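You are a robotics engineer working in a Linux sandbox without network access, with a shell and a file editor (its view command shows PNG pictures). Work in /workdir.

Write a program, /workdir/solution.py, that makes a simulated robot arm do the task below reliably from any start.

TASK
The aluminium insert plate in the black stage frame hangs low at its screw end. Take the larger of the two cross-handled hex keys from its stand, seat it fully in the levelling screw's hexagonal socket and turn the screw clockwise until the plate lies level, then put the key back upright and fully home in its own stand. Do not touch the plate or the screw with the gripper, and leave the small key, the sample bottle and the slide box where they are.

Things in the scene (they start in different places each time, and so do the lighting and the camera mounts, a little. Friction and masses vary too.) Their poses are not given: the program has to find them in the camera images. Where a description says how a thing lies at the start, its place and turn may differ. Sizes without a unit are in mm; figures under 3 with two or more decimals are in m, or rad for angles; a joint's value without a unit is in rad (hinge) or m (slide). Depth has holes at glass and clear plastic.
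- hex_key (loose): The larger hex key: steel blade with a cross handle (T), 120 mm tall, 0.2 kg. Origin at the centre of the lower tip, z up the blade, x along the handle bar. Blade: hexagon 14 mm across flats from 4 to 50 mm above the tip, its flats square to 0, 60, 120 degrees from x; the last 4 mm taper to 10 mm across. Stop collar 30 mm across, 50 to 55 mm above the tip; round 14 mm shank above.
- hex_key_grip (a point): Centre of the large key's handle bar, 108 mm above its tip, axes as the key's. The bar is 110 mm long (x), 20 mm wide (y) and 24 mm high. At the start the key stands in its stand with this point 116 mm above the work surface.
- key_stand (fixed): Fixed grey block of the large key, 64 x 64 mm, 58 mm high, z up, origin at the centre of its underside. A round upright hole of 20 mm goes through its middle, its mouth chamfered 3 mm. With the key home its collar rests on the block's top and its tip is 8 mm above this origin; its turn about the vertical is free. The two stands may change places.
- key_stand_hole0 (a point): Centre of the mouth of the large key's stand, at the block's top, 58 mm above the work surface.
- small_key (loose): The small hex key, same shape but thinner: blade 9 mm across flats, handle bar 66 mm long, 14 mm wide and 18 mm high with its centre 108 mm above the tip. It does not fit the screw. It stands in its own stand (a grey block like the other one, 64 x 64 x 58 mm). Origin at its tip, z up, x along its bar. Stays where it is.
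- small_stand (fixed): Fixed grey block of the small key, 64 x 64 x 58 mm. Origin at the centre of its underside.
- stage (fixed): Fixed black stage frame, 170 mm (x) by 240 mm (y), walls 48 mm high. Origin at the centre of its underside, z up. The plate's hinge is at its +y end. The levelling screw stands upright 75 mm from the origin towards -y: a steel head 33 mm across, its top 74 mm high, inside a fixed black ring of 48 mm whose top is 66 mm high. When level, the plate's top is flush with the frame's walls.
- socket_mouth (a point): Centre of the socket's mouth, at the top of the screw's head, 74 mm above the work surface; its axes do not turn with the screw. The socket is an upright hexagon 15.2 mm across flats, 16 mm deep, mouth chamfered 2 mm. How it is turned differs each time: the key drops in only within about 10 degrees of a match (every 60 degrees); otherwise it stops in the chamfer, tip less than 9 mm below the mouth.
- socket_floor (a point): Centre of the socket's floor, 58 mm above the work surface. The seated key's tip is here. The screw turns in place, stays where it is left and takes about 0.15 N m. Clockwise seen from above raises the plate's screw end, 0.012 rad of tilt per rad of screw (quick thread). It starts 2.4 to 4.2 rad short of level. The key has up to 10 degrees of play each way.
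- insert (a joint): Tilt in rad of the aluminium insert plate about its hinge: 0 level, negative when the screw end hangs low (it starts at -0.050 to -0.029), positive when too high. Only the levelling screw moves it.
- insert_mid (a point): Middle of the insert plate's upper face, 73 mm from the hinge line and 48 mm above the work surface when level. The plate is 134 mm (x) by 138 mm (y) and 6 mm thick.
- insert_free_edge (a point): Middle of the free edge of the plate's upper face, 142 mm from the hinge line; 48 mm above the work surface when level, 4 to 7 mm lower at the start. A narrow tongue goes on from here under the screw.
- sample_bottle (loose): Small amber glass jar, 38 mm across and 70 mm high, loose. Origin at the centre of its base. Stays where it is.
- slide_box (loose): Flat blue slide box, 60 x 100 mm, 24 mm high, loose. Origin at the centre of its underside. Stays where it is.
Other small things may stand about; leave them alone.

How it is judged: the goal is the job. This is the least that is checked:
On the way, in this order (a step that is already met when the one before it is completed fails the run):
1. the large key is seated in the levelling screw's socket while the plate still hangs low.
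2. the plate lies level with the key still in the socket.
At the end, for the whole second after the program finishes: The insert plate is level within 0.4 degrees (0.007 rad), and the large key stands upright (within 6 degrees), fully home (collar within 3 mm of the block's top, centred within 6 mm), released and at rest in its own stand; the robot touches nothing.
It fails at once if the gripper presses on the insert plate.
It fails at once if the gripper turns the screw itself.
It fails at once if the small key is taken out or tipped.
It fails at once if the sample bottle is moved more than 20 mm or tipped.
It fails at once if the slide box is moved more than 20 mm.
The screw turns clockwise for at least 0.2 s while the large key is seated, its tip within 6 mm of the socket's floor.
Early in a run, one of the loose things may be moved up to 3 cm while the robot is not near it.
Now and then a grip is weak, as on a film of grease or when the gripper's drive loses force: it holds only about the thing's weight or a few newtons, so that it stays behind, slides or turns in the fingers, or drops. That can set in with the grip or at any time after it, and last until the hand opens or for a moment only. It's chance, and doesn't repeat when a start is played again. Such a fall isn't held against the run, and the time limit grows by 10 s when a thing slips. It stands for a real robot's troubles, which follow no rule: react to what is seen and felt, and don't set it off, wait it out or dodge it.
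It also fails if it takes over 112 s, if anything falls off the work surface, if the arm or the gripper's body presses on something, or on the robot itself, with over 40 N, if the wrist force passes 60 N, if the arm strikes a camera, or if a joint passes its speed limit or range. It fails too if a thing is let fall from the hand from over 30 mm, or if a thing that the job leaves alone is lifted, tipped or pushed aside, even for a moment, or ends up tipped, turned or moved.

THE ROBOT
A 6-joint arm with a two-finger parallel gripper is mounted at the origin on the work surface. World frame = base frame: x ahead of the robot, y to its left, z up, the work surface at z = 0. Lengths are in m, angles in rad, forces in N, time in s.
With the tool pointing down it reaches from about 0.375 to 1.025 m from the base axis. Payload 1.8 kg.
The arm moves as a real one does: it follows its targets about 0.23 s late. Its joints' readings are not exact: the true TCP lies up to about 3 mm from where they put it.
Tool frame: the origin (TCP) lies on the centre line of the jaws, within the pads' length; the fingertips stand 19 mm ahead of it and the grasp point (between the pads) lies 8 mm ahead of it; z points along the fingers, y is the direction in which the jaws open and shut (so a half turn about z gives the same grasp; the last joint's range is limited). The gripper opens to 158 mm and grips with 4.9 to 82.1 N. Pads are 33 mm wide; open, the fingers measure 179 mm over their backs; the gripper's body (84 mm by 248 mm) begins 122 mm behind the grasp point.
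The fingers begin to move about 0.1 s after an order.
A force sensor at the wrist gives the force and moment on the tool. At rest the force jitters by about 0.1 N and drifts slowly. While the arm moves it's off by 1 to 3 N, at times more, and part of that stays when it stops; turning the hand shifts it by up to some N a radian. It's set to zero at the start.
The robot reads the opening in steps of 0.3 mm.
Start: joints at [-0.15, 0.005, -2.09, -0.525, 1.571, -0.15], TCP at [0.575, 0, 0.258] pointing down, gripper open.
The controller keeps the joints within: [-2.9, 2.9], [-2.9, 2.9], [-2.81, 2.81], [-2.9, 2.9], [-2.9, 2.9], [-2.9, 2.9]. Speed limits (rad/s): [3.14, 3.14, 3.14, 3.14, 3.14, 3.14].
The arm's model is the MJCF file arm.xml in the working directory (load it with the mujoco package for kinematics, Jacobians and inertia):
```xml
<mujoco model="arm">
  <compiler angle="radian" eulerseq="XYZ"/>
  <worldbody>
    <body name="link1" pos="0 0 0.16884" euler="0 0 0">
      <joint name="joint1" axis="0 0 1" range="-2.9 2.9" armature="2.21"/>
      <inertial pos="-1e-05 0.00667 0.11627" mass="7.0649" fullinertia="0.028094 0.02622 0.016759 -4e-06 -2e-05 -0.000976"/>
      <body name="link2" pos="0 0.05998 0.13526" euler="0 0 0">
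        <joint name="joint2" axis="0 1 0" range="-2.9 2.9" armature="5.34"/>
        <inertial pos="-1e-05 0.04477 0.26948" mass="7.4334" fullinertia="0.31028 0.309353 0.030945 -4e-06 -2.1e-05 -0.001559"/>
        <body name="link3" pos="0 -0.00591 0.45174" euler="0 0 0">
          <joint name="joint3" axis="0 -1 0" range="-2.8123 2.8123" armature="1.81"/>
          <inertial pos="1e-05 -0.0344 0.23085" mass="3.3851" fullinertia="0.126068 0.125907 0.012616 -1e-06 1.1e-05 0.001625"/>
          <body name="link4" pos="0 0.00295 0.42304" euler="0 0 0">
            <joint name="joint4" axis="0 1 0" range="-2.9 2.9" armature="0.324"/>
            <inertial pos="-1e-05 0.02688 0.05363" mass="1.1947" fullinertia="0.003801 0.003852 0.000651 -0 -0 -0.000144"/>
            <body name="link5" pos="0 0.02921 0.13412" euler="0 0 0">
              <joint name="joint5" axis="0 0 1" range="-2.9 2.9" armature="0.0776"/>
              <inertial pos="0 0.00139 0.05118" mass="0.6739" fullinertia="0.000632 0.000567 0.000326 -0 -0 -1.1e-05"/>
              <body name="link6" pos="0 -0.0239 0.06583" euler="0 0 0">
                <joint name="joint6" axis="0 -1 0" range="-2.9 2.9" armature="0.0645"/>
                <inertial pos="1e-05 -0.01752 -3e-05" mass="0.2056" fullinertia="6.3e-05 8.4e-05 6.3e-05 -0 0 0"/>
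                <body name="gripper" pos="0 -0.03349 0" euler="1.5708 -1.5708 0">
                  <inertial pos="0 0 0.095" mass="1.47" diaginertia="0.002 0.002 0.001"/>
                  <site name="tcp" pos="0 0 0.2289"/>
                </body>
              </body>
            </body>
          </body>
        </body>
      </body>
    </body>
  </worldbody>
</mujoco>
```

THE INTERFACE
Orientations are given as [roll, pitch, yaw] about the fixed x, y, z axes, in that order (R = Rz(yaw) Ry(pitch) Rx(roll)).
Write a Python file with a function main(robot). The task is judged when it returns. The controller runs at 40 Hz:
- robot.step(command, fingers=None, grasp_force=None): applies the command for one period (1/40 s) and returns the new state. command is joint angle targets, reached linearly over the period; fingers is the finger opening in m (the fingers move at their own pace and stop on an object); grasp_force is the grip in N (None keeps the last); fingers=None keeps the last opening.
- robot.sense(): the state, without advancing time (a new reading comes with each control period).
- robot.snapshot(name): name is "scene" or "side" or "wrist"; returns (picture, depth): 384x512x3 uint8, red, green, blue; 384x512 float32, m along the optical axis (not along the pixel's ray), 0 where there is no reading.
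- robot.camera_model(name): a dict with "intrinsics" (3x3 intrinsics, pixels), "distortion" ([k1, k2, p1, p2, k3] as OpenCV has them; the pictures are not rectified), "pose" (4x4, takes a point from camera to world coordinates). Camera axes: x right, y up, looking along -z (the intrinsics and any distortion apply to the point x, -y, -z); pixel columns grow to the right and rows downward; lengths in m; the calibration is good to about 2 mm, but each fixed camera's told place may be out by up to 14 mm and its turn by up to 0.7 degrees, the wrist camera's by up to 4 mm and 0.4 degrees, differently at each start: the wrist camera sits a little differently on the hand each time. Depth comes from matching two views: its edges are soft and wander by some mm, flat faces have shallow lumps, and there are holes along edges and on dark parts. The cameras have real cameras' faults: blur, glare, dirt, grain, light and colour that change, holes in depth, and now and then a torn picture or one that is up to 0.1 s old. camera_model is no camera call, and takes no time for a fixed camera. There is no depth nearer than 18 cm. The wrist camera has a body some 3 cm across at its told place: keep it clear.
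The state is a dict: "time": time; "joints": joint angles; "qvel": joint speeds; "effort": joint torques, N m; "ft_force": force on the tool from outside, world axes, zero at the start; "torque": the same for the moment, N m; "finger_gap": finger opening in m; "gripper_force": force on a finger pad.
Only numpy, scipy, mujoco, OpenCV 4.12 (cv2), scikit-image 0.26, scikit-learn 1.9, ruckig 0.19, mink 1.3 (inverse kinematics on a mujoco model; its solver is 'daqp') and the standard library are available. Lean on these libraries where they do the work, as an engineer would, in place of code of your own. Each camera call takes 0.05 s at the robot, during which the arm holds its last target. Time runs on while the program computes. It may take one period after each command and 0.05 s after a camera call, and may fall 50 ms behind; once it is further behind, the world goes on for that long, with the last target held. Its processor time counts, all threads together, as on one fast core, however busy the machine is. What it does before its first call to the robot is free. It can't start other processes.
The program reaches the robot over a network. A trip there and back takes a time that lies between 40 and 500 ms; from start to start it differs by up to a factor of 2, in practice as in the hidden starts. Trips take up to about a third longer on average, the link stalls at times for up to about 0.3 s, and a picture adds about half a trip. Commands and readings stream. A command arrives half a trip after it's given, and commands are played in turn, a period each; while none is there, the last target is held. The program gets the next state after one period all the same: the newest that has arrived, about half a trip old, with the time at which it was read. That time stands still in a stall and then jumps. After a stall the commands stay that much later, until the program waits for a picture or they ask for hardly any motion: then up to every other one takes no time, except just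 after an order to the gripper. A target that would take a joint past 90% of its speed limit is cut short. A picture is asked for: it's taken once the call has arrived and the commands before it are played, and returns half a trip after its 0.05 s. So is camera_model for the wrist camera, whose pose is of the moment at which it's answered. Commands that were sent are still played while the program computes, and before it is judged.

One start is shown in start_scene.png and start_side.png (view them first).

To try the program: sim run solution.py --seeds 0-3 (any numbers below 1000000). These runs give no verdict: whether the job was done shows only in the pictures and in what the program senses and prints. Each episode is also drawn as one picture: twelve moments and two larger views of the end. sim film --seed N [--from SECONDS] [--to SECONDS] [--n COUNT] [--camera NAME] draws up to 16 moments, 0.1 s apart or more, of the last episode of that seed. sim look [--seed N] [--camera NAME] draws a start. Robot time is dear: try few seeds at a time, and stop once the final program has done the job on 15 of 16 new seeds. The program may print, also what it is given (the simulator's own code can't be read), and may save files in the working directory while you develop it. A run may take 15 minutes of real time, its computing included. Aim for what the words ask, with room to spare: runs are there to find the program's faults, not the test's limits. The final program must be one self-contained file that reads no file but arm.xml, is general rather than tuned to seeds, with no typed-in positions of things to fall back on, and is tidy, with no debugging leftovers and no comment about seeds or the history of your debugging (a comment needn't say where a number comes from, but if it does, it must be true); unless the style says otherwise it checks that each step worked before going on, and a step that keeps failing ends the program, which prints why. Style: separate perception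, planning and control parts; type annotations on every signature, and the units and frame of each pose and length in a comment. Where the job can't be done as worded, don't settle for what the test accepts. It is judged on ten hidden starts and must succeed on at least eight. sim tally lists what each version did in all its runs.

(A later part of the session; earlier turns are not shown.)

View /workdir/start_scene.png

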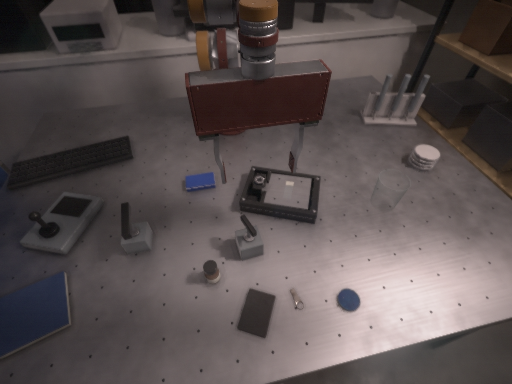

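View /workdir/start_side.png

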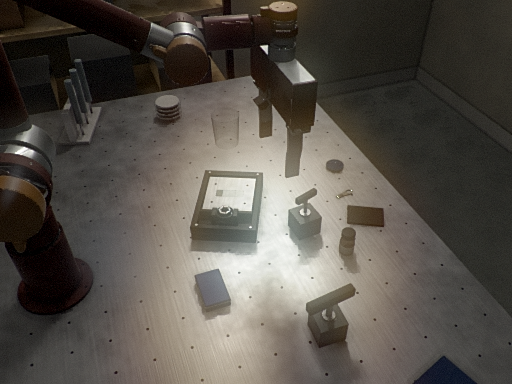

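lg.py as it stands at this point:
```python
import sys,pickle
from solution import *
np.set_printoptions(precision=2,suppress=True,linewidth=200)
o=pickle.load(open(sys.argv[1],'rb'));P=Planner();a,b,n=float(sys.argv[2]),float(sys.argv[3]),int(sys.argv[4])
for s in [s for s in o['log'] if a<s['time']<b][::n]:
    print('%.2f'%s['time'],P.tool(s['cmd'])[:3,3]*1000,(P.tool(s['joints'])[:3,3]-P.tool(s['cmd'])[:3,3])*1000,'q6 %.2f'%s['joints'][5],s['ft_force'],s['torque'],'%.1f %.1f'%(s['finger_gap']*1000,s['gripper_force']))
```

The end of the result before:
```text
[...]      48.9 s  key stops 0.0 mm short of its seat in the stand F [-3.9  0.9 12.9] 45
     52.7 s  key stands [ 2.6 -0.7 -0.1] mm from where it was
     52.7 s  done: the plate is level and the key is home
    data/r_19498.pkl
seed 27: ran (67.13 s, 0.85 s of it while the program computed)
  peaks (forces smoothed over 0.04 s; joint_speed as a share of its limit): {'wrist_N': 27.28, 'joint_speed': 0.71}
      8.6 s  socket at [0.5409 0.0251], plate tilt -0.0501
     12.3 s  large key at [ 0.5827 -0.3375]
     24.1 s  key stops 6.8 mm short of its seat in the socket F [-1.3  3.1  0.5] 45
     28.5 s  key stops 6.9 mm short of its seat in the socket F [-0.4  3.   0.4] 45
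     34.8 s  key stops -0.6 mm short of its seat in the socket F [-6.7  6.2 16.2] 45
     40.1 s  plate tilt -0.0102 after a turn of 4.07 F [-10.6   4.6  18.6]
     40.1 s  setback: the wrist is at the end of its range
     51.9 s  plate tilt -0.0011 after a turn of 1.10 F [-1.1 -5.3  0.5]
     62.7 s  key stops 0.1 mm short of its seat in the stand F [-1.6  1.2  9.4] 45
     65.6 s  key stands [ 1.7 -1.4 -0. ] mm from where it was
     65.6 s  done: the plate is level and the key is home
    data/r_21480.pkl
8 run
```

```bash
cd /workdir; python lg.py data/r_21480.pkl 20.5 35 5;echo; python lg.py data/r_12352.pkl 36 40 4; echo; python lg.py data/r_12352.pkl 62 70 6
```

```text
20.52 [540.88  25.12 246.36] [ 0.25 -1.91 12.86] q6 -2.03 [-0.59  0.59 -2.48] [0.05 0.08 0.02] 19.8 45.0
20.66 [540.88  25.12 224.47] [ 0.04 -0.75 34.45] q6 -2.03 [-0.47  0.78 -2.33] [0.04 0.09 0.  ] 19.8 45.0
20.77 [540.88  25.12 202.58] [ 0.33 -0.32 56.24] q6 -2.03 [-0.57  0.43 -1.89] [0.02 0.09 0.01] 19.8 45.0
20.92 [540.88  25.12 191.82] [ 1.75 -0.17 60.57] q6 -2.03 [-0.42  0.18 -0.17] [ 0.03  0.06 -0.  ] 19.8 45.0
21.03 [540.88  25.12 190.96] [ 0.63 -0.   44.24] q6 -2.03 [-1.19 -0.12 -2.13] [0.03 0.11 0.  ] 19.8 45.0
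21.15 [540.88  25.12 190.96] [ 0.11  0.01 25.49] q6 -2.03 [-0.67  0.13 -3.08] [0.04 0.06 0.01] 19.8 45.0
21.28 [540.88  25.12 190.96] [-0.9   0.1   9.29] q6 -2.03 [-0.94  0.35 -2.91] [ 0.03  0.09 -0.  ] 19.8 45.0
21.40 [540.88  25.12 190.96] [-0.15  0.03  3.94] q6 -2.03 [-0.59  0.4  -2.77] [ 0.03  0.06 -0.01] 19.8 45.0
21.52 [540.88  25.12 190.96] [ 0.57 -0.03  2.23] q6 -2.03 [-0.47  0.61 -2.24] [0.04 0.07 0.  ] 19.8 45.0
21.62 [540.88  25.12 190.96] [0.43 0.   1.35] q6 -2.03 [-0.57  0.64 -2.35] [ 0.04  0.09 -0.01] 19.8 45.0
21.77 [540.88  25.12 190.96] [0.32 0.02 0.7 ] q6 -2.03 [-0.3   0.75 -2.42] [0.03 0.07 0.  ] 19.8 45.0
21.91 [540.88  25.12 190.96] [0.16 0.02 0.32] q6 -2.03 [-0.43  0.58 -2.63] [ 0.03  0.06 -0.  ] 19.8 45.0
22.02 [540.88  25.12 187.96] [0.1  0.04 3.18] q6 -2.03 [-0.5   0.71 -2.51] [0.03 0.07 0.  ] 19.8 45.0
22.16 [540.88  25.12 187.56] [0.05 0.04 3.48] q6 -2.03 [-0.64  0.74 -2.44] [0.04 0.07 0.  ] 19.8 45.0
22.27 [540.88  25.12 187.46] [0.22 0.04 3.42] q6 -2.03 [-0.48  0.92 -2.09] [0.03 0.08 0.01] 19.8 45.0
22.40 [540.88  25.12 186.03] [-0.01  0.03  3.03] q6 -2.03 [-0.66  0.51 -2.24] [ 0.02  0.07 -0.  ] 19.8 45.0
22.53 [540.88  25.12 184.42] [-0.19  0.05  3.42] q6 -2.03 [-0.67  0.4  -2.27] [0.03 0.09 0.01] 19.8 45.0
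22.66 [540.88  25.12 184.22] [0.13 0.04 3.42] q6 -2.03 [-0.49  0.57 -2.16] [0.03 0.06 0.  ] 19.8 45.0
22.78 [540.88  25.12 183.45] [ 0.12 -0.07  3.23] q6 -2.03 [-0.59  0.6  -2.11] [0.03 0.07 0.  ] 19.8 45.0
22.85 [540.88  25.12 182.36] [ 0.01 -0.07  3.5 ] q6 -2.03 [-0.63  0.62 -2.47] [0.02 0.08 0.01] 19.8 45.0
23.03 [540.88  25.12 181.06] [-0.01 -0.04  3.39] q6 -2.03 [-0.63  0.59 -2.53] [ 0.06  0.11 -0.01] 19.8 45.0
23.15 [540.88  25.12 180.49] [0.05 0.11 3.44] q6 -2.03 [-0.66  0.78 -2.13] [0.16 0.13 0.  ] 19.8 45.0
23.27 [540.88  25.12 179.9 ] [0.1  0.34 3.32] q6 -2.03 [-0.62  1.35 -1.68] [ 0.29  0.16 -0.  ] 19.8 45.0
23.41 [540.88  25.12 178.84] [0.13 0.72 3.26] q6 -2.03 [-0.99  2.12 -0.96] [0.51 0.27 0.01] 19.8 45.0
23.53 [540.88  25.12 177.87] [0.08 0.99 3.4 ] q6 -2.03 [-2.77  2.73  1.94] [0.71 0.95 0.01] 19.8 45.0
24.10 [540.88  25.12 181.59] [-0.62  1.21 -3.82] q6 -2.03 [-1.67  3.86 -2.08] [1.29 0.45 0.01] 19.8 45.0
24.23 [540.88  25.12 183.41] [-1.    1.1  -5.46] q6 -2.03 [-0.74  3.91 -2.97] [ 1.34  0.18 -0.  ] 19.8 45.0
24.36 [540.88  25.12 188.69] [-1.08  1.11 -9.55] q6 -2.03 [-0.64  4.66 -2.56] [ 1.42  0.06 -0.01] 19.8 45.0
24.48 [540.88  25.12 193.96] [ -1.01   1.05 -13.87] q6 -2.03 [-0.61  4.47 -3.11] [1.52 0.19 0.01] 19.8 45.0
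24.61 [540.88  25.12 195.78] [ -0.47  -0.02 -12.79] q6 -2.03 [-1.87  3.63 -1.12] [1.23 0.5  0.01] 19.8 45.0
25.10 [540.88  25.12 195.36] [-0.01 -1.01 -0.14] q6 -2.03 [-0.48  0.7  -1.78] [ 0.    0.08 -0.  ] 19.8 45.0
25.22 [540.88  25.12 193.11] [-0.15 -0.47  2.31] q6 -2.03 [-0.55  1.01 -1.98] [0.04 0.07 0.  ] 19.8 45.0
25.36 [540.88  25.12 191.17] [-0.08 -0.16  4.43] q6 -2.03 [-0.38  1.05 -2.01] [ 0.08  0.08 -0.  ] 19.8 45.0
25.48 [540.88  25.12 190.97] [-0.11 -0.1   4.59] q6 -2.00 [-0.32  0.72 -2.06] [0.06 0.09 0.01] 19.8 45.0
25.60 [540.88  25.12 190.97] [-0.07 -0.15  4.62] q6 -1.93 [-0.21  0.87 -2.43] [0.03 0.08 0.01] 19.8 45.0
25.73 [540.88  25.12 190.97] [ 0.09 -0.17  4.68] q6 -1.85 [-0.92  0.22 -2.69] [ 0.02  0.11 -0.01] 19.8 45.0
25.85 [540.88  25.12 190.97] [ 0.99 -0.3   4.84] q6 -1.81 [-0.39 -0.03 -2.07] [-0.   0.1 -0. ] 19.8 45.0
25.96 [540.88  25.12 190.97] [ 1.96 -0.39  4.45] q6 -1.79 [ 0.18  0.09 -1.97] [0.02 0.02 0.  ] 19.8 45.0
26.10 [540.88  25.12 190.97] [ 0.57 -0.    1.7 ] q6 -1.78 [-0.72  0.19 -2.56] [0.03 0.11 0.01] 19.8 45.0
26.23 [540.88  25.12 190.97] [0.26 0.02 0.71] q6 -1.78 [-0.71  0.45 -2.24] [0.03 0.08 0.01] 19.8 45.0
26.35 [540.88  25.12 190.97] [0.16 0.01 0.34] q6 -1.78 [-0.81  0.35 -2.3 ] [0.02 0.09 0.01] 19.8 45.0
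26.48 [540.88  25.12 190.97] [0.03 0.   0.09] q6 -1.78 [-0.66  0.23 -1.98] [0.03 0.1  0.01] 19.8 45.0
26.60 [540.88  25.12 187.97] [0.03 0.02 3.05] q6 -1.78 [-0.98  0.37 -2.09] [0.04 0.08 0.  ] 19.8 45.0
26.72 [540.88  25.12 187.49] [0.01 0.04 3.5 ] q6 -1.78 [-0.71  0.61 -2.1 ] [0.03 0.08 0.01] 19.8 45.0
26.84 [540.88  25.12 187.45] [0.14 0.03 3.44] q6 -1.78 [-0.96  0.21 -2.06] [0.02 0.1  0.  ] 19.8 45.0
26.97 [540.88  25.12 186.25] [ 0.07 -0.01  3.04] q6 -1.78 [-0.67  0.49 -2.3 ] [0.03 0.07 0.01] 19.8 45.0
27.09 [540.88  25.12 184.44] [-0.28  0.05  3.39] q6 -1.78 [-0.37  0.7  -2.15] [0.04 0.09 0.  ] 19.8 45.0
27.23 [540.88  25.12 184.21] [0.1  0.03 3.46] q6 -1.78 [-0.32  0.71 -1.96] [0.04 0.06 0.01] 19.8 45.0
27.35 [540.88  25.12 183.53] [0.18 0.02 3.22] q6 -1.78 [-0.37  0.89 -1.95] [0.04 0.07 0.01] 19.8 45.0
27.48 [540.88  25.12 181.81] [-0.15  0.04  3.24] q6 -1.78 [-0.47  0.72 -2.22] [0.04 0.08 0.01] 19.8 45.0
27.56 [540.88  25.12 181.17] [-0.1   0.05  3.43] q6 -1.78 [-0.36  0.79 -2.24] [ 0.03  0.07 -0.  ] 19.8 45.0
27.73 [540.88  25.12 180.73] [0.18 0.2  3.01] q6 -1.78 [-0.33  1.22 -1.71] [0.15 0.11 0.01] 19.8 45.0
27.85 [540.88  25.12 179.14] [0.06 0.58 3.27] q6 -1.78 [-0.66  1.64 -1.47] [ 0.36  0.19 -0.  ] 19.8 45.0
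27.96 [540.88  25.12 178.42] [0.17 0.84 3.39] q6 -1.78 [-1.09  2.17 -0.37] [0.52 0.35 0.  ] 19.8 45.0
28.10 [540.88  25.12 177.88] [0.39 1.1  3.38] q6 -1.78 [-3.08  2.6   2.88] [0.75 1.02 0.  ] 19.8 45.0
28.56 [540.88  25.12 181.61] [-0.46  1.66 -3.76] q6 -1.78 [-0.96  3.94 -2.13] [1.2  0.26 0.02] 19.8 45.0
28.65 [540.88  25.12 184.17] [-0.46  1.65 -6.32] q6 -1.78 [-0.91  4.28 -2.17] [1.35 0.2  0.02] 19.8 45.0
28.82 [540.88  25.12 189.77] [ -0.77   1.55 -10.84] q6 -1.78 [ 1.51  4.56 -3.44] [ 1.52 -0.73  0.03] 19.8 45.0
28.93 [540.88  25.12 194.49] [ -0.72   1.44 -14.47] q6 -1.78 [ 1.02  4.98 -3.24] [ 1.67 -0.52  0.02] 19.8 45.0
29.07 [540.88  25.12 195.63] [ -0.74  -0.23 -12.31] q6 -1.78 [-0.77  3.41 -1.48] [1.17 0.21 0.01] 19.8 45.0
29.54 [540.88  25.12 195.  ] [-0.24 -1.07 -0.04] q6 -1.78 [-0.31 -0.09 -2.17] [-0.03  0.07 -0.  ] 19.8 45.0
29.67 [540.88  25.12 192.82] [-0.21 -0.47  2.43] q6 -1.78 [-0.17  0.45 -2.1 ] [ 0.04  0.06 -0.  ] 19.8 45.0
29.81 [540.88  25.12 191.13] [-0.11 -0.17  4.27] q6 -1.77 [-0.65  0.57 -2.17] [0.06 0.07 0.02] 19.8 45.0
29.92 [540.88  25.12 190.97] [-0.15 -0.18  4.38] q6 -1.72 [-0.22  0.76 -2.47] [0.04 0.06 0.02] 19.8 45.0
30.05 [540.88  25.12 190.97] [-0.12 -0.24  4.41] q6 -1.57 [-0.44  0.58 -3.02] [0.02 0.06 0.01] 19.8 45.0
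30.15 [540.88  25.12 190.97] [-0.14 -0.19  4.4 ] q6 -1.42 [-0.25  0.43 -2.55] [ 0.02  0.05 -0.01] 19.8 45.0
30.31 [540.88  25.12 190.97] [ 0.84 -0.34  4.8 ] q6 -1.29 [-0.01  0.3  -2.02] [ 0.02  0.04 -0.01] 19.8 45.0
30.43 [540.88  25.12 190.97] [ 0.94 -0.28  4.51] q6 -1.25 [-0.41  0.27 -2.26] [ 0.04  0.1  -0.  ] 19.8 45.0
30.56 [540.88  25.12 190.97] [ 2.   -0.31  4.09] q6 -1.24 [-0.2   0.42 -1.74] [0.03 0.02 0.02] 19.8 45.0
30.68 [540.88  25.12 190.97] [ 0.51 -0.13  1.59] q6 -1.23 [-0.55  0.51 -2.36] [0.01 0.1  0.  ] 19.8 45.0
30.80 [540.88  25.12 190.97] [ 0.24 -0.07  0.68] q6 -1.23 [-0.58  0.37 -2.41] [0.01 0.05 0.01] 19.8 45.0
30.93 [540.88  25.12 190.97] [ 0.14 -0.03  0.32] q6 -1.23 [-0.67  0.04 -2.4 ] [0.02 0.07 0.01] 19.8 45.0
31.06 [540.88  25.12 190.97] [ 0.01 -0.02  0.07] q6 -1.23 [-0.61  0.23 -2.58] [0.02 0.06 0.01] 19.8 45.0
31.17 [540.88  25.12 187.97] [0.04 0.08 3.03] q6 -1.23 [-0.47  0.34 -2.29] [0.02 0.07 0.01] 19.8 45.0
31.30 [540.88  25.12 187.47] [0.01 0.06 3.51] q6 -1.23 [-0.44  0.21 -2.49] [ 0.01  0.05 -0.  ] 19.8 45.0
31.39 [540.88  25.12 187.47] [0.07 0.07 3.48] q6 -1.23 [-0.73  0.36 -2.25] [ 0.01  0.06 -0.01] 19.8 45.0
31.56 [540.88  25.12 185.85] [-0.06  0.05  3.04] q6 -1.23 [-0.77  0.29 -2.09] [0.01 0.07 0.  ] 19.8 45.0
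31.68 [540.88  25.12 184.31] [-0.22  0.08  3.44] q6 -1.23 [-0.78  0.35 -2.22] [0.02 0.08 0.01] 19.8 45.0
31.79 [540.88  25.12 184.2 ] [0.14 0.08 3.46] q6 -1.23 [-0.56  0.26 -1.89] [ 0.03  0.06 -0.  ] 19.8 45.0
31.93 [540.88  25.12 183.21] [0.1  0.06 3.16] q6 -1.23 [-0.8   0.16 -2.2 ] [0.02 0.06 0.02] 19.8 45.0
32.06 [540.88  25.12 181.83] [-0.13  0.08  3.07] q6 -1.23 [-0.76  0.37 -2.14] [0.01 0.07 0.  ] 19.8 45.0
32.17 [540.88  25.12 181.02] [0.05 0.06 3.44] q6 -1.23 [-0.81  0.27 -1.84] [0.01 0.08 0.  ] 19.8 45.0
32.30 [540.88  25.12 180.36] [0.11 0.07 3.25] q6 -1.23 [-0.97  0.07 -2.2 ] [0.03 0.08 0.01] 19.8 45.0
32.43 [540.88  25.12 179.1 ] [0.15 0.26 3.31] q6 -1.23 [-0.51  0.43 -1.82] [0.14 0.04 0.01] 19.8 45.0
32.55 [540.88  25.12 178.43] [0.35 0.54 3.39] q6 -1.23 [-0.85  1.07 -0.81] [0.3  0.12 0.  ] 19.8 45.0
32.68 [540.88  25.12 177.81] [0.55 0.9  3.38] q6 -1.23 [-0.83  1.82 -0.  ] [0.53 0.18 0.  ] 19.8 45.0
32.81 [540.88  25.12 177.13] [0.44 1.31 3.04] q6 -1.23 [ 0.49  2.29 -1.42] [ 0.72 -0.15 -0.01] 19.8 45.0
32.92 [540.88  25.12 175.74] [0.35 1.49 3.41] q6 -1.23 [ 0.23  2.46 -1.17] [ 0.8  -0.23 -0.  ] 19.8 45.0
32.92 [540.88  25.12 175.65] [0.35 1.49 3.5 ] q6 -1.23 [ 0.23  2.46 -1.17] [ 0.8  -0.23 -0.  ] 19.8 45.0
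33.15 [540.88  25.12 174.59] [0.35 1.44 3.36] q6 -1.23 [ 0.52  3.67 -1.13] [ 1.22 -0.32  0.  ] 19.8 45.0
33.31 [540.88  25.12 173.77] [0.34 1.43 3.45] q6 -1.23 [ 0.52  4.49 -0.64] [ 1.48 -0.35 -0.01] 19.8 45.0
33.43 [540.88  25.12 173.23] [0.34 1.42 3.37] q6 -1.23 [ 0.64  5.12 -0.38] [ 1.66 -0.39 -0.02] 19.8 45.0
33.56 [540.88  25.12 172.57] [0.34 1.4  3.3 ] q6 -1.23 [ 0.53  5.38 -0.09] [ 1.83 -0.38 -0.02] 19.8 45.0
33.67 [540.88  25.12 171.57] [0.33 1.41 3.37] q6 -1.23 [0.58 5.69 0.45] [ 1.93 -0.38 -0.03] 19.8 45.0
33.79 [540.88  25.12 170.74] [0.35 1.42 3.44] q6 -1.23 [0.61 5.93 0.27] [ 1.94 -0.31 -0.01] 19.8 45.0
33.92 [540.88  25.12 170.02] [0.37 1.43 3.41] q6 -1.23 [-0.18  5.9   0.9 ] [ 1.95 -0.21 -0.03] 19.8 45.0
34.03 [540.88  25.12 169.39] [0.38 1.44 3.34] q6 -1.23 [-0.06  5.64  1.21] [ 1.96 -0.18 -0.03] 19.8 45.0
34.14 [540.88  25.12 168.66] [0.38 1.44 3.33] q6 -1.23 [-0.12  5.56  1.53] [ 1.97 -0.12 -0.03] 19.8 45.0
34.32 [540.88  25.12 168.47] [0.4  1.44 2.42] q6 -1.23 [-0.15  5.89  1.9 ] [ 2.   -0.03 -0.03] 19.8 45.0
34.42 [540.87  25.12 170.97] [ 0.53  1.44 -0.51] q6 -1.23 [-2.09  6.18  4.49] [ 2.06  0.67 -0.04] 19.8 45.0
34.91 [540.88  25.12 170.97] [ 0.81  1.41 -0.61] q6 -1.23 [-7.26  6.22 13.55] [ 2.22  2.59 -0.05] 19.8 45.2

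36.02 [470.39 205.98 236.13] [-0.22 -0.53 23.88] q6 -2.55 [-1.31 -0.22 -3.15] [ 0.    0.06 -0.04] 19.8 45.0
36.12 [470.39 205.98 217.09] [ 0.01 -0.32 42.89] q6 -2.55 [-1.39 -0.54 -2.86] [ 0.    0.1  -0.02] 19.8 45.0
36.21 [470.39 205.98 201.45] [ 1.39  0.17 58.47] q6 -2.55 [-2.07 -0.75 -2.8 ] [-0.02  0.16 -0.04] 19.8 45.0
36.32 [470.39 205.98 193.94] [ 4.76  0.99 62.38] q6 -2.55 [-0.29  0.05  0.2 ] [-0.   -0.05 -0.04] 19.8 45.0
36.39 [470.39 205.98 193.08] [ 3.51  0.83 52.47] q6 -2.55 [-1.28 -0.77 -2.07] [-0.    0.08 -0.03] 19.8 45.0
36.52 [470.39 205.98 193.08] [ 2.09  0.46 32.67] q6 -2.55 [-2.01  0.77 -2.77] [ 0.01  0.09 -0.05] 19.8 45.0
36.62 [470.39 205.98 193.08] [ 2.19  0.31 19.02] q6 -2.55 [-0.82 -0.39 -3.46] [-0.01  0.04 -0.05] 19.8 45.0
36.72 [470.39 205.98 193.08] [1.24 0.17 8.84] q6 -2.55 [-1.28 -0.04 -3.89] [-0.01  0.09 -0.02] 19.8 45.0
36.80 [470.39 205.98 193.08] [1.18 0.15 4.87] q6 -2.55 [-1.32 -0.34 -3.26] [ 0.01  0.08 -0.03] 19.8 45.0
36.92 [470.39 205.98 193.08] [1.25 0.13 2.68] q6 -2.55 [-1.21 -0.37 -2.9 ] [-0.01  0.06 -0.04] 19.8 45.0
37.02 [470.39 205.98 193.08] [0.91 0.12 1.65] q6 -2.55 [-1.26 -0.41 -2.73] [ 0.01  0.08 -0.04] 19.8 45.0
37.08 [470.39 205.98 193.08] [0.75 0.04 1.26] q6 -2.55 [-1.18 -0.41 -2.83] [-0.01  0.07 -0.04] 19.8 45.0
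37.22 [470.39 205.98 193.08] [ 0.45 -0.04  0.67] q6 -2.55 [-1.42 -0.51 -2.53] [-0.02  0.08 -0.03] 19.8 45.0
37.24 [470.39 205.98 193.08] [ 0.4  -0.03  0.6 ] q6 -2.55 [-1.26 -0.14 -2.74] [-0.    0.07 -0.05] 19.8 45.0
37.24 [470.38 205.98 191.58] [ 0.4  -0.03  2.1 ] q6 -2.55 [-1.26 -0.14 -2.74] [-0.    0.07 -0.05] 19.8 45.0
37.52 [470.39 205.98 189.74] [0.1  0.02 3.47] q6 -2.55 [-1.27 -0.07 -2.42] [ 0.01  0.06 -0.03] 19.8 45.0
37.58 [470.39 205.98 189.68] [0.06 0.03 3.49] q6 -2.55 [-1.43 -0.19 -2.58] [-0.01  0.09 -0.04] 19.8 45.0
37.69 [470.39 205.98 189.63] [0.03 0.02 3.49] q6 -2.55 [-1.63 -0.15 -2.34] [ 0.    0.08 -0.04] 19.8 45.0
37.80 [470.39 205.98 189.39] [0.27 0.09 3.28] q6 -2.55 [-1.44 -0.05 -1.99] [ 0.01  0.06 -0.03] 19.8 45.0
37.92 [470.38 205.98 187.58] [-0.14 -0.04  3.1 ] q6 -2.55 [-1.31 -0.26 -3.01] [ 0.    0.07 -0.04] 19.8 45.0
38.02 [470.39 205.98 186.6 ] [-0.18 -0.07  3.36] q6 -2.55 [-1.29 -0.45 -3.05] [ 0.02  0.05 -0.03] 19.8 45.0
38.08 [470.39 205.98 186.41] [-0.03 -0.02  3.5 ] q6 -2.55 [-1.2  -0.08 -2.87] [-0.01  0.07 -0.04] 19.8 45.0
38.22 [470.39 205.98 186.15] [0.22 0.06 3.35] q6 -2.55 [-1.26  0.   -2.42] [ 0.01  0.06 -0.04] 19.8 45.0
38.32 [470.39 205.98 185.  ] [0.07 0.   3.27] q6 -2.55 [-1.14 -0.02 -2.57] [-0.01  0.05 -0.04] 19.8 45.0
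38.42 [470.39 205.98 183.75] [-0.16 -0.05  3.3 ] q6 -2.55 [-1.49 -0.15 -2.75] [-0.01  0.08 -0.03] 19.8 45.0
38.52 [470.39 205.98 183.23] [-0.04 -0.    3.46] q6 -2.55 [-1.56 -0.28 -2.44] [-0.01  0.07 -0.03] 19.8 45.0
38.62 [470.39 205.98 182.93] [0.17 0.03 3.35] q6 -2.55 [-1.4  -0.28 -2.34] [-0.01  0.06 -0.04] 19.8 45.0
38.71 [470.39 205.98 182.15] [0.06 0.05 3.21] q6 -2.55 [-1.51 -0.23 -2.48] [ 0.    0.11 -0.03] 19.8 45.0
38.82 [470.39 205.98 180.89] [-0.23  0.21  3.25] q6 -2.55 [-2.3  -0.02 -2.19] [ 0.09  0.31 -0.04] 19.8 45.0
38.92 [470.39 205.98 180.11] [-0.34  0.41  3.35] q6 -2.55 [-3.12  0.24 -0.75] [ 0.1   0.68 -0.04] 19.8 45.0
39.02 [470.39 205.98 179.78] [-0.21  0.51  3.45] q6 -2.55 [-5.39 -0.25  2.81] [-0.07  1.49 -0.04] 19.8 45.0
39.52 [470.39 205.98 183.68] [-0.83  0.04 -4.01] q6 -2.55 [-1.69 -0.6  -3.72] [-0.02  0.14 -0.05] 19.8 45.0
39.62 [470.38 205.98 184.82] [-0.7   0.52 -4.53] q6 -2.55 [-1.33  1.25 -2.43] [ 0.15  0.13 -0.04] 19.8 45.0
39.72 [470.38 205.98 188.39] [-1.38  0.08 -7.9 ] q6 -2.55 [-1.4   0.26 -2.47] [-0.01  0.07 -0.04] 19.8 45.0
39.73 [470.38 205.98 193.12] [ -1.5    0.15 -12.55] q6 -2.55 [-1.99  0.56 -2.66] [ 0.04  0.13 -0.04] 19.8 45.0
39.73 [470.38 205.98 196.69] [ -1.5    0.15 -16.12] q6 -2.55 [-1.99  0.56 -2.66] [ 0.04  0.13 -0.04] 19.8 45.0
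39.99 [470.38 205.98 197.83] [ -0.47   0.14 -14.09] q6 -2.55 [-1.3  -0.65 -2.72] [-0.05  0.08 -0.03] 19.8 45.0

62.36 [ 469.49 -364.08  259.51] [-0.62  2.71 -0.47] q6 2.41 [-1.23 -0.3  -3.04] [-0.02  0.07 -0.04] 19.8 45.0
62.52 [ 469.49 -364.08  253.45] [-0.08  1.11  5.88] q6 2.41 [-1.3  -0.34 -2.58] [-0.01  0.07 -0.04] 19.8 45.0
62.65 [ 469.49 -364.08  232.29] [ 0.05  0.67 27.11] q6 2.41 [-1.4  -0.23 -2.52] [ 0.    0.06 -0.04] 19.8 45.0
62.83 [ 469.49 -364.08  203.8 ] [ 1.2  -0.74 55.3 ] q6 2.41 [-1.64 -0.13 -2.36] [ 0.06  0.12 -0.04] 19.8 45.0
62.98 [ 469.49 -364.08  182.65] [ 3.14 -2.92 68.22] q6 2.41 [-1.13 -0.17 -0.33] [-0.06  0.01 -0.04] 19.8 45.0
63.12 [ 469.49 -364.08  176.59] [ 1.36 -1.18 50.37] q6 2.41 [-1.81 -0.11 -2.84] [ 0.03  0.1  -0.04] 19.8 45.0
63.28 [ 469.49 -364.08  176.56] [ 1.15 -1.11 24.95] q6 2.41 [-1.52 -0.78 -2.85] [-0.    0.08 -0.04] 19.8 45.0
63.42 [ 469.49 -364.08  176.56] [ 0.63 -0.65  9.7 ] q6 2.41 [-1.44 -0.61 -3.34] [-0.01  0.06 -0.04] 19.8 45.0
63.58 [ 469.49 -364.08  176.56] [ 0.67 -0.64  3.24] q6 2.41 [-1.33  0.06 -3.25] [-0.    0.07 -0.04] 19.8 45.0
63.73 [ 469.49 -364.08  176.56] [ 0.65 -0.58  1.71] q6 2.41 [-1.53 -0.35 -2.66] [ 0.01  0.06 -0.05] 19.8 45.0
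63.88 [ 469.49 -364.08  176.56] [ 0.27 -0.38  0.82] q6 2.41 [-1.59 -0.48 -2.6 ] [-0.01  0.08 -0.04] 19.8 45.0
64.02 [ 469.49 -364.08  176.56] [ 0.13 -0.26  0.45] q6 2.41 [-1.43 -0.35 -2.35] [-0.01  0.08 -0.05] 19.8 45.0
64.15 [ 469.49 -364.08  172.81] [ 0.05 -0.15  3.97] q6 2.41 [-1.46 -0.29 -2.4 ] [-0.    0.06 -0.04] 19.8 45.0
64.33 [ 469.49 -364.08  171.66] [-0.   -0.09  4.98] q6 2.41 [-1.45 -0.47 -2.51] [ 0.    0.07 -0.05] 19.8 45.0
64.48 [ 469.49 -364.08  171.14] [ 0.22 -0.32  4.63] q6 2.41 [-1.34 -0.08 -2.39] [ 0.    0.06 -0.05] 19.8 45.0
64.63 [ 469.49 -364.08  168.32] [-0.3   0.23  4.26] q6 2.41 [-1.02  0.07 -2.74] [ 0.01  0.08 -0.03] 19.8 45.0
64.78 [ 469.49 -364.08  166.97] [-0.   -0.07  4.96] q6 2.41 [-0.99  0.04 -2.41] [-0.01  0.07 -0.04] 19.8 45.0
64.92 [ 469.49 -364.08  165.82] [ 0.08 -0.18  4.75] q6 2.41 [-1.38 -0.15 -2.3 ] [-0.01  0.06 -0.03] 19.8 45.0
65.06 [ 469.49 -364.08  163.56] [-0.16  0.03  4.74] q6 2.41 [-1.45 -0.57 -2.52] [-0.01  0.08 -0.05] 19.8 45.0
65.22 [ 469.49 -364.08  163.56] [ 0.01 -0.12  3.63] q6 2.41 [-1.38 -0.21 -2.5 ] [-0.01  0.07 -0.03] 19.8 45.0
65.38 [ 469.49 -364.08  163.56] [ 0.02 -0.14  1.96] q6 2.41 [-1.44 -0.28 -2.66] [-0.    0.06 -0.04] 19.8 45.0
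65.53 [ 469.49 -364.08  163.56] [-0.16  0.07  0.43] q6 2.41 [-1.   -0.11 -3.14] [ 0.02  0.06 -0.02] 19.8 45.0
65.66 [ 469.49 -364.08  162.21] [ 0.   -0.1   1.59] q6 2.41 [-0.93 -0.04 -2.79] [-0.    0.06 -0.03] 19.8 45.0
65.83 [ 469.49 -364.08  155.59] [-0.01 -0.08  8.08] q6 2.41 [-1.11 -0.17 -2.96] [ 0.01  0.07 -0.03] 19.8 45.0
65.97 [ 469.49 -364.08  144.56] [ 0.11 -0.18 18.85] q6 2.41 [-1.06 -0.11 -2.49] [ 0.    0.07 -0.03] 19.8 45.0
66.13 [ 469.49 -364.08  133.54] [ 0.27 -0.34 26.75] q6 2.41 [-1.22 -0.18 -2.45] [ 0.01  0.06 -0.04] 19.8 45.0
66.28 [ 469.49 -364.08  126.91] [ 0.13 -0.22 25.97] q6 2.41 [-1.56 -0.27 -2.19] [ 0.01  0.07 -0.04] 19.8 45.0
66.42 [ 469.49 -364.08  125.56] [-0.1   0.   17.28] q6 2.41 [-1.32 -0.16 -2.96] [ 0.01  0.04 -0.04] 19.8 45.0
66.58 [ 469.49 -364.08  125.56] [-0.3   0.18  6.86] q6 2.41 [-1.34  0.03 -2.93] [ 0.01  0.07 -0.04] 19.8 45.0
66.72 [ 469.49 -364.08  124.72] [-0.15  0.04  3.2 ] q6 2.41 [-1.4  -0.39 -3.  ] [-0.01  0.06 -0.05] 19.8 45.0
66.88 [ 469.49 -364.08  123.14] [ 0.1  -0.21  3.36] q6 2.41 [-1.43 -0.3  -2.65] [ 0.    0.06 -0.04] 19.8 45.0
67.03 [ 469.49 -364.08  122.59] [ 0.2  -0.29  3.39] q6 2.41 [-1.32 -0.14 -2.62] [ 0.    0.07 -0.06] 19.8 45.0
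67.15 [ 469.49 -364.08  121.65] [ 0.1  -0.2   3.19] q6 2.41 [-1.25 -0.33 -3.13] [-0.    0.06 -0.05] 19.8 45.0
67.31 [ 469.49 -364.08  120.06] [-0.07 -0.03  3.29] q6 2.41 [-1.51 -0.18 -2.86] [ 0.02  0.08 -0.05] 19.8 45.0
67.48 [ 469.49 -364.08  120.06] [ 0.29 -0.37  2.88] q6 2.41 [-1.63  0.02 -1.55] [ 0.06  0.11 -0.04] 19.8 45.0
67.62 [ 469.49 -364.08  123.42] [ 0.95 -1.   -0.54] q6 2.41 [-4.19  2.44  6.77] [ 0.97  0.95 -0.03] 19.8 45.0
68.09 [ 469.49 -364.08  123.42] [ 1.07 -1.13 -0.56] q6 2.41 [-8.51  6.42 16.15] [ 2.32  2.33 -0.  ] 19.8 45.1
68.26 [ 469.49 -364.08  123.42] [ 1.06 -1.13 -0.56] q6 2.41 [-8.35  6.54 16.04] [ 2.3   2.31 -0.03] 19.8 45.1
68.42 [ 469.49 -364.08  123.42] [ 0.89 -0.41 -1.7 ] q6 2.41 [-0.22  0.21  0.13] [ 0.   -0.11 -0.04] 52.7 0.0
68.57 [ 469.49 -364.08  123.42] [-0.41  0.6  -2.36] q6 2.41 [-1.2   0.28 -1.44] [ 0.07  0.07 -0.02] 59.6 0.0
68.72 [ 469.49 -364.08  123.42] [-0.29  0.34 -1.02] q6 2.41 [-1.17 -0.01 -0.47] [ 0.03  0.06 -0.04] 59.9 0.0
68.88 [ 469.49 -364.08  124.89] [-0.33  0.24 -2.  ] q6 2.41 [-1.13 -0.43 -0.22] [-0.01  0.06 -0.04] 59.9 0.0
69.01 [ 469.49 -364.07  145.06] [ -0.51   0.27 -22.15] q6 2.41 [-1.63 -0.43 -0.35] [-0.02  0.08 -0.04] 59.9 0.0
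69.17 [ 469.49 -364.07  168.24] [ -0.68   0.47 -45.27] q6 2.41 [-0.99 -0.36 -0.37] [-0.04  0.06 -0.04] 59.9 0.0
69.29 [ 469.49 -364.08  171.41] [ -1.96   1.86 -45.89] q6 2.41 [-1.69 -0.03 -2.2 ] [ 0.03  0.08 -0.04] 59.9 0.0
69.47 [ 469.49 -364.08  170.89] [ -0.06  -0.   -22.67] q6 2.41 [-1.54 -0.67  0.71] [-0.02  0.05 -0.04] 59.9 0.0
69.58 [ 469.49 -364.08  170.27] [ 0.74 -0.73 -8.53] q6 2.41 [-1.45 -0.04  0.53] [ 0.01  0.05 -0.04] 59.9 0.0
69.75 [ 469.49 -364.08  170.23] [-0.13  0.11 -1.52] q6 2.41 [-1.38  0.05 -0.59] [ 0.04  0.07 -0.05] 59.9 0.0
69.91 [ 469.49 -364.08  170.23] [-0.37  0.31 -0.73] q6 2.41 [-1.28 -0.02 -0.74] [ 0.01  0.06 -0.05] 59.9 0.0
```

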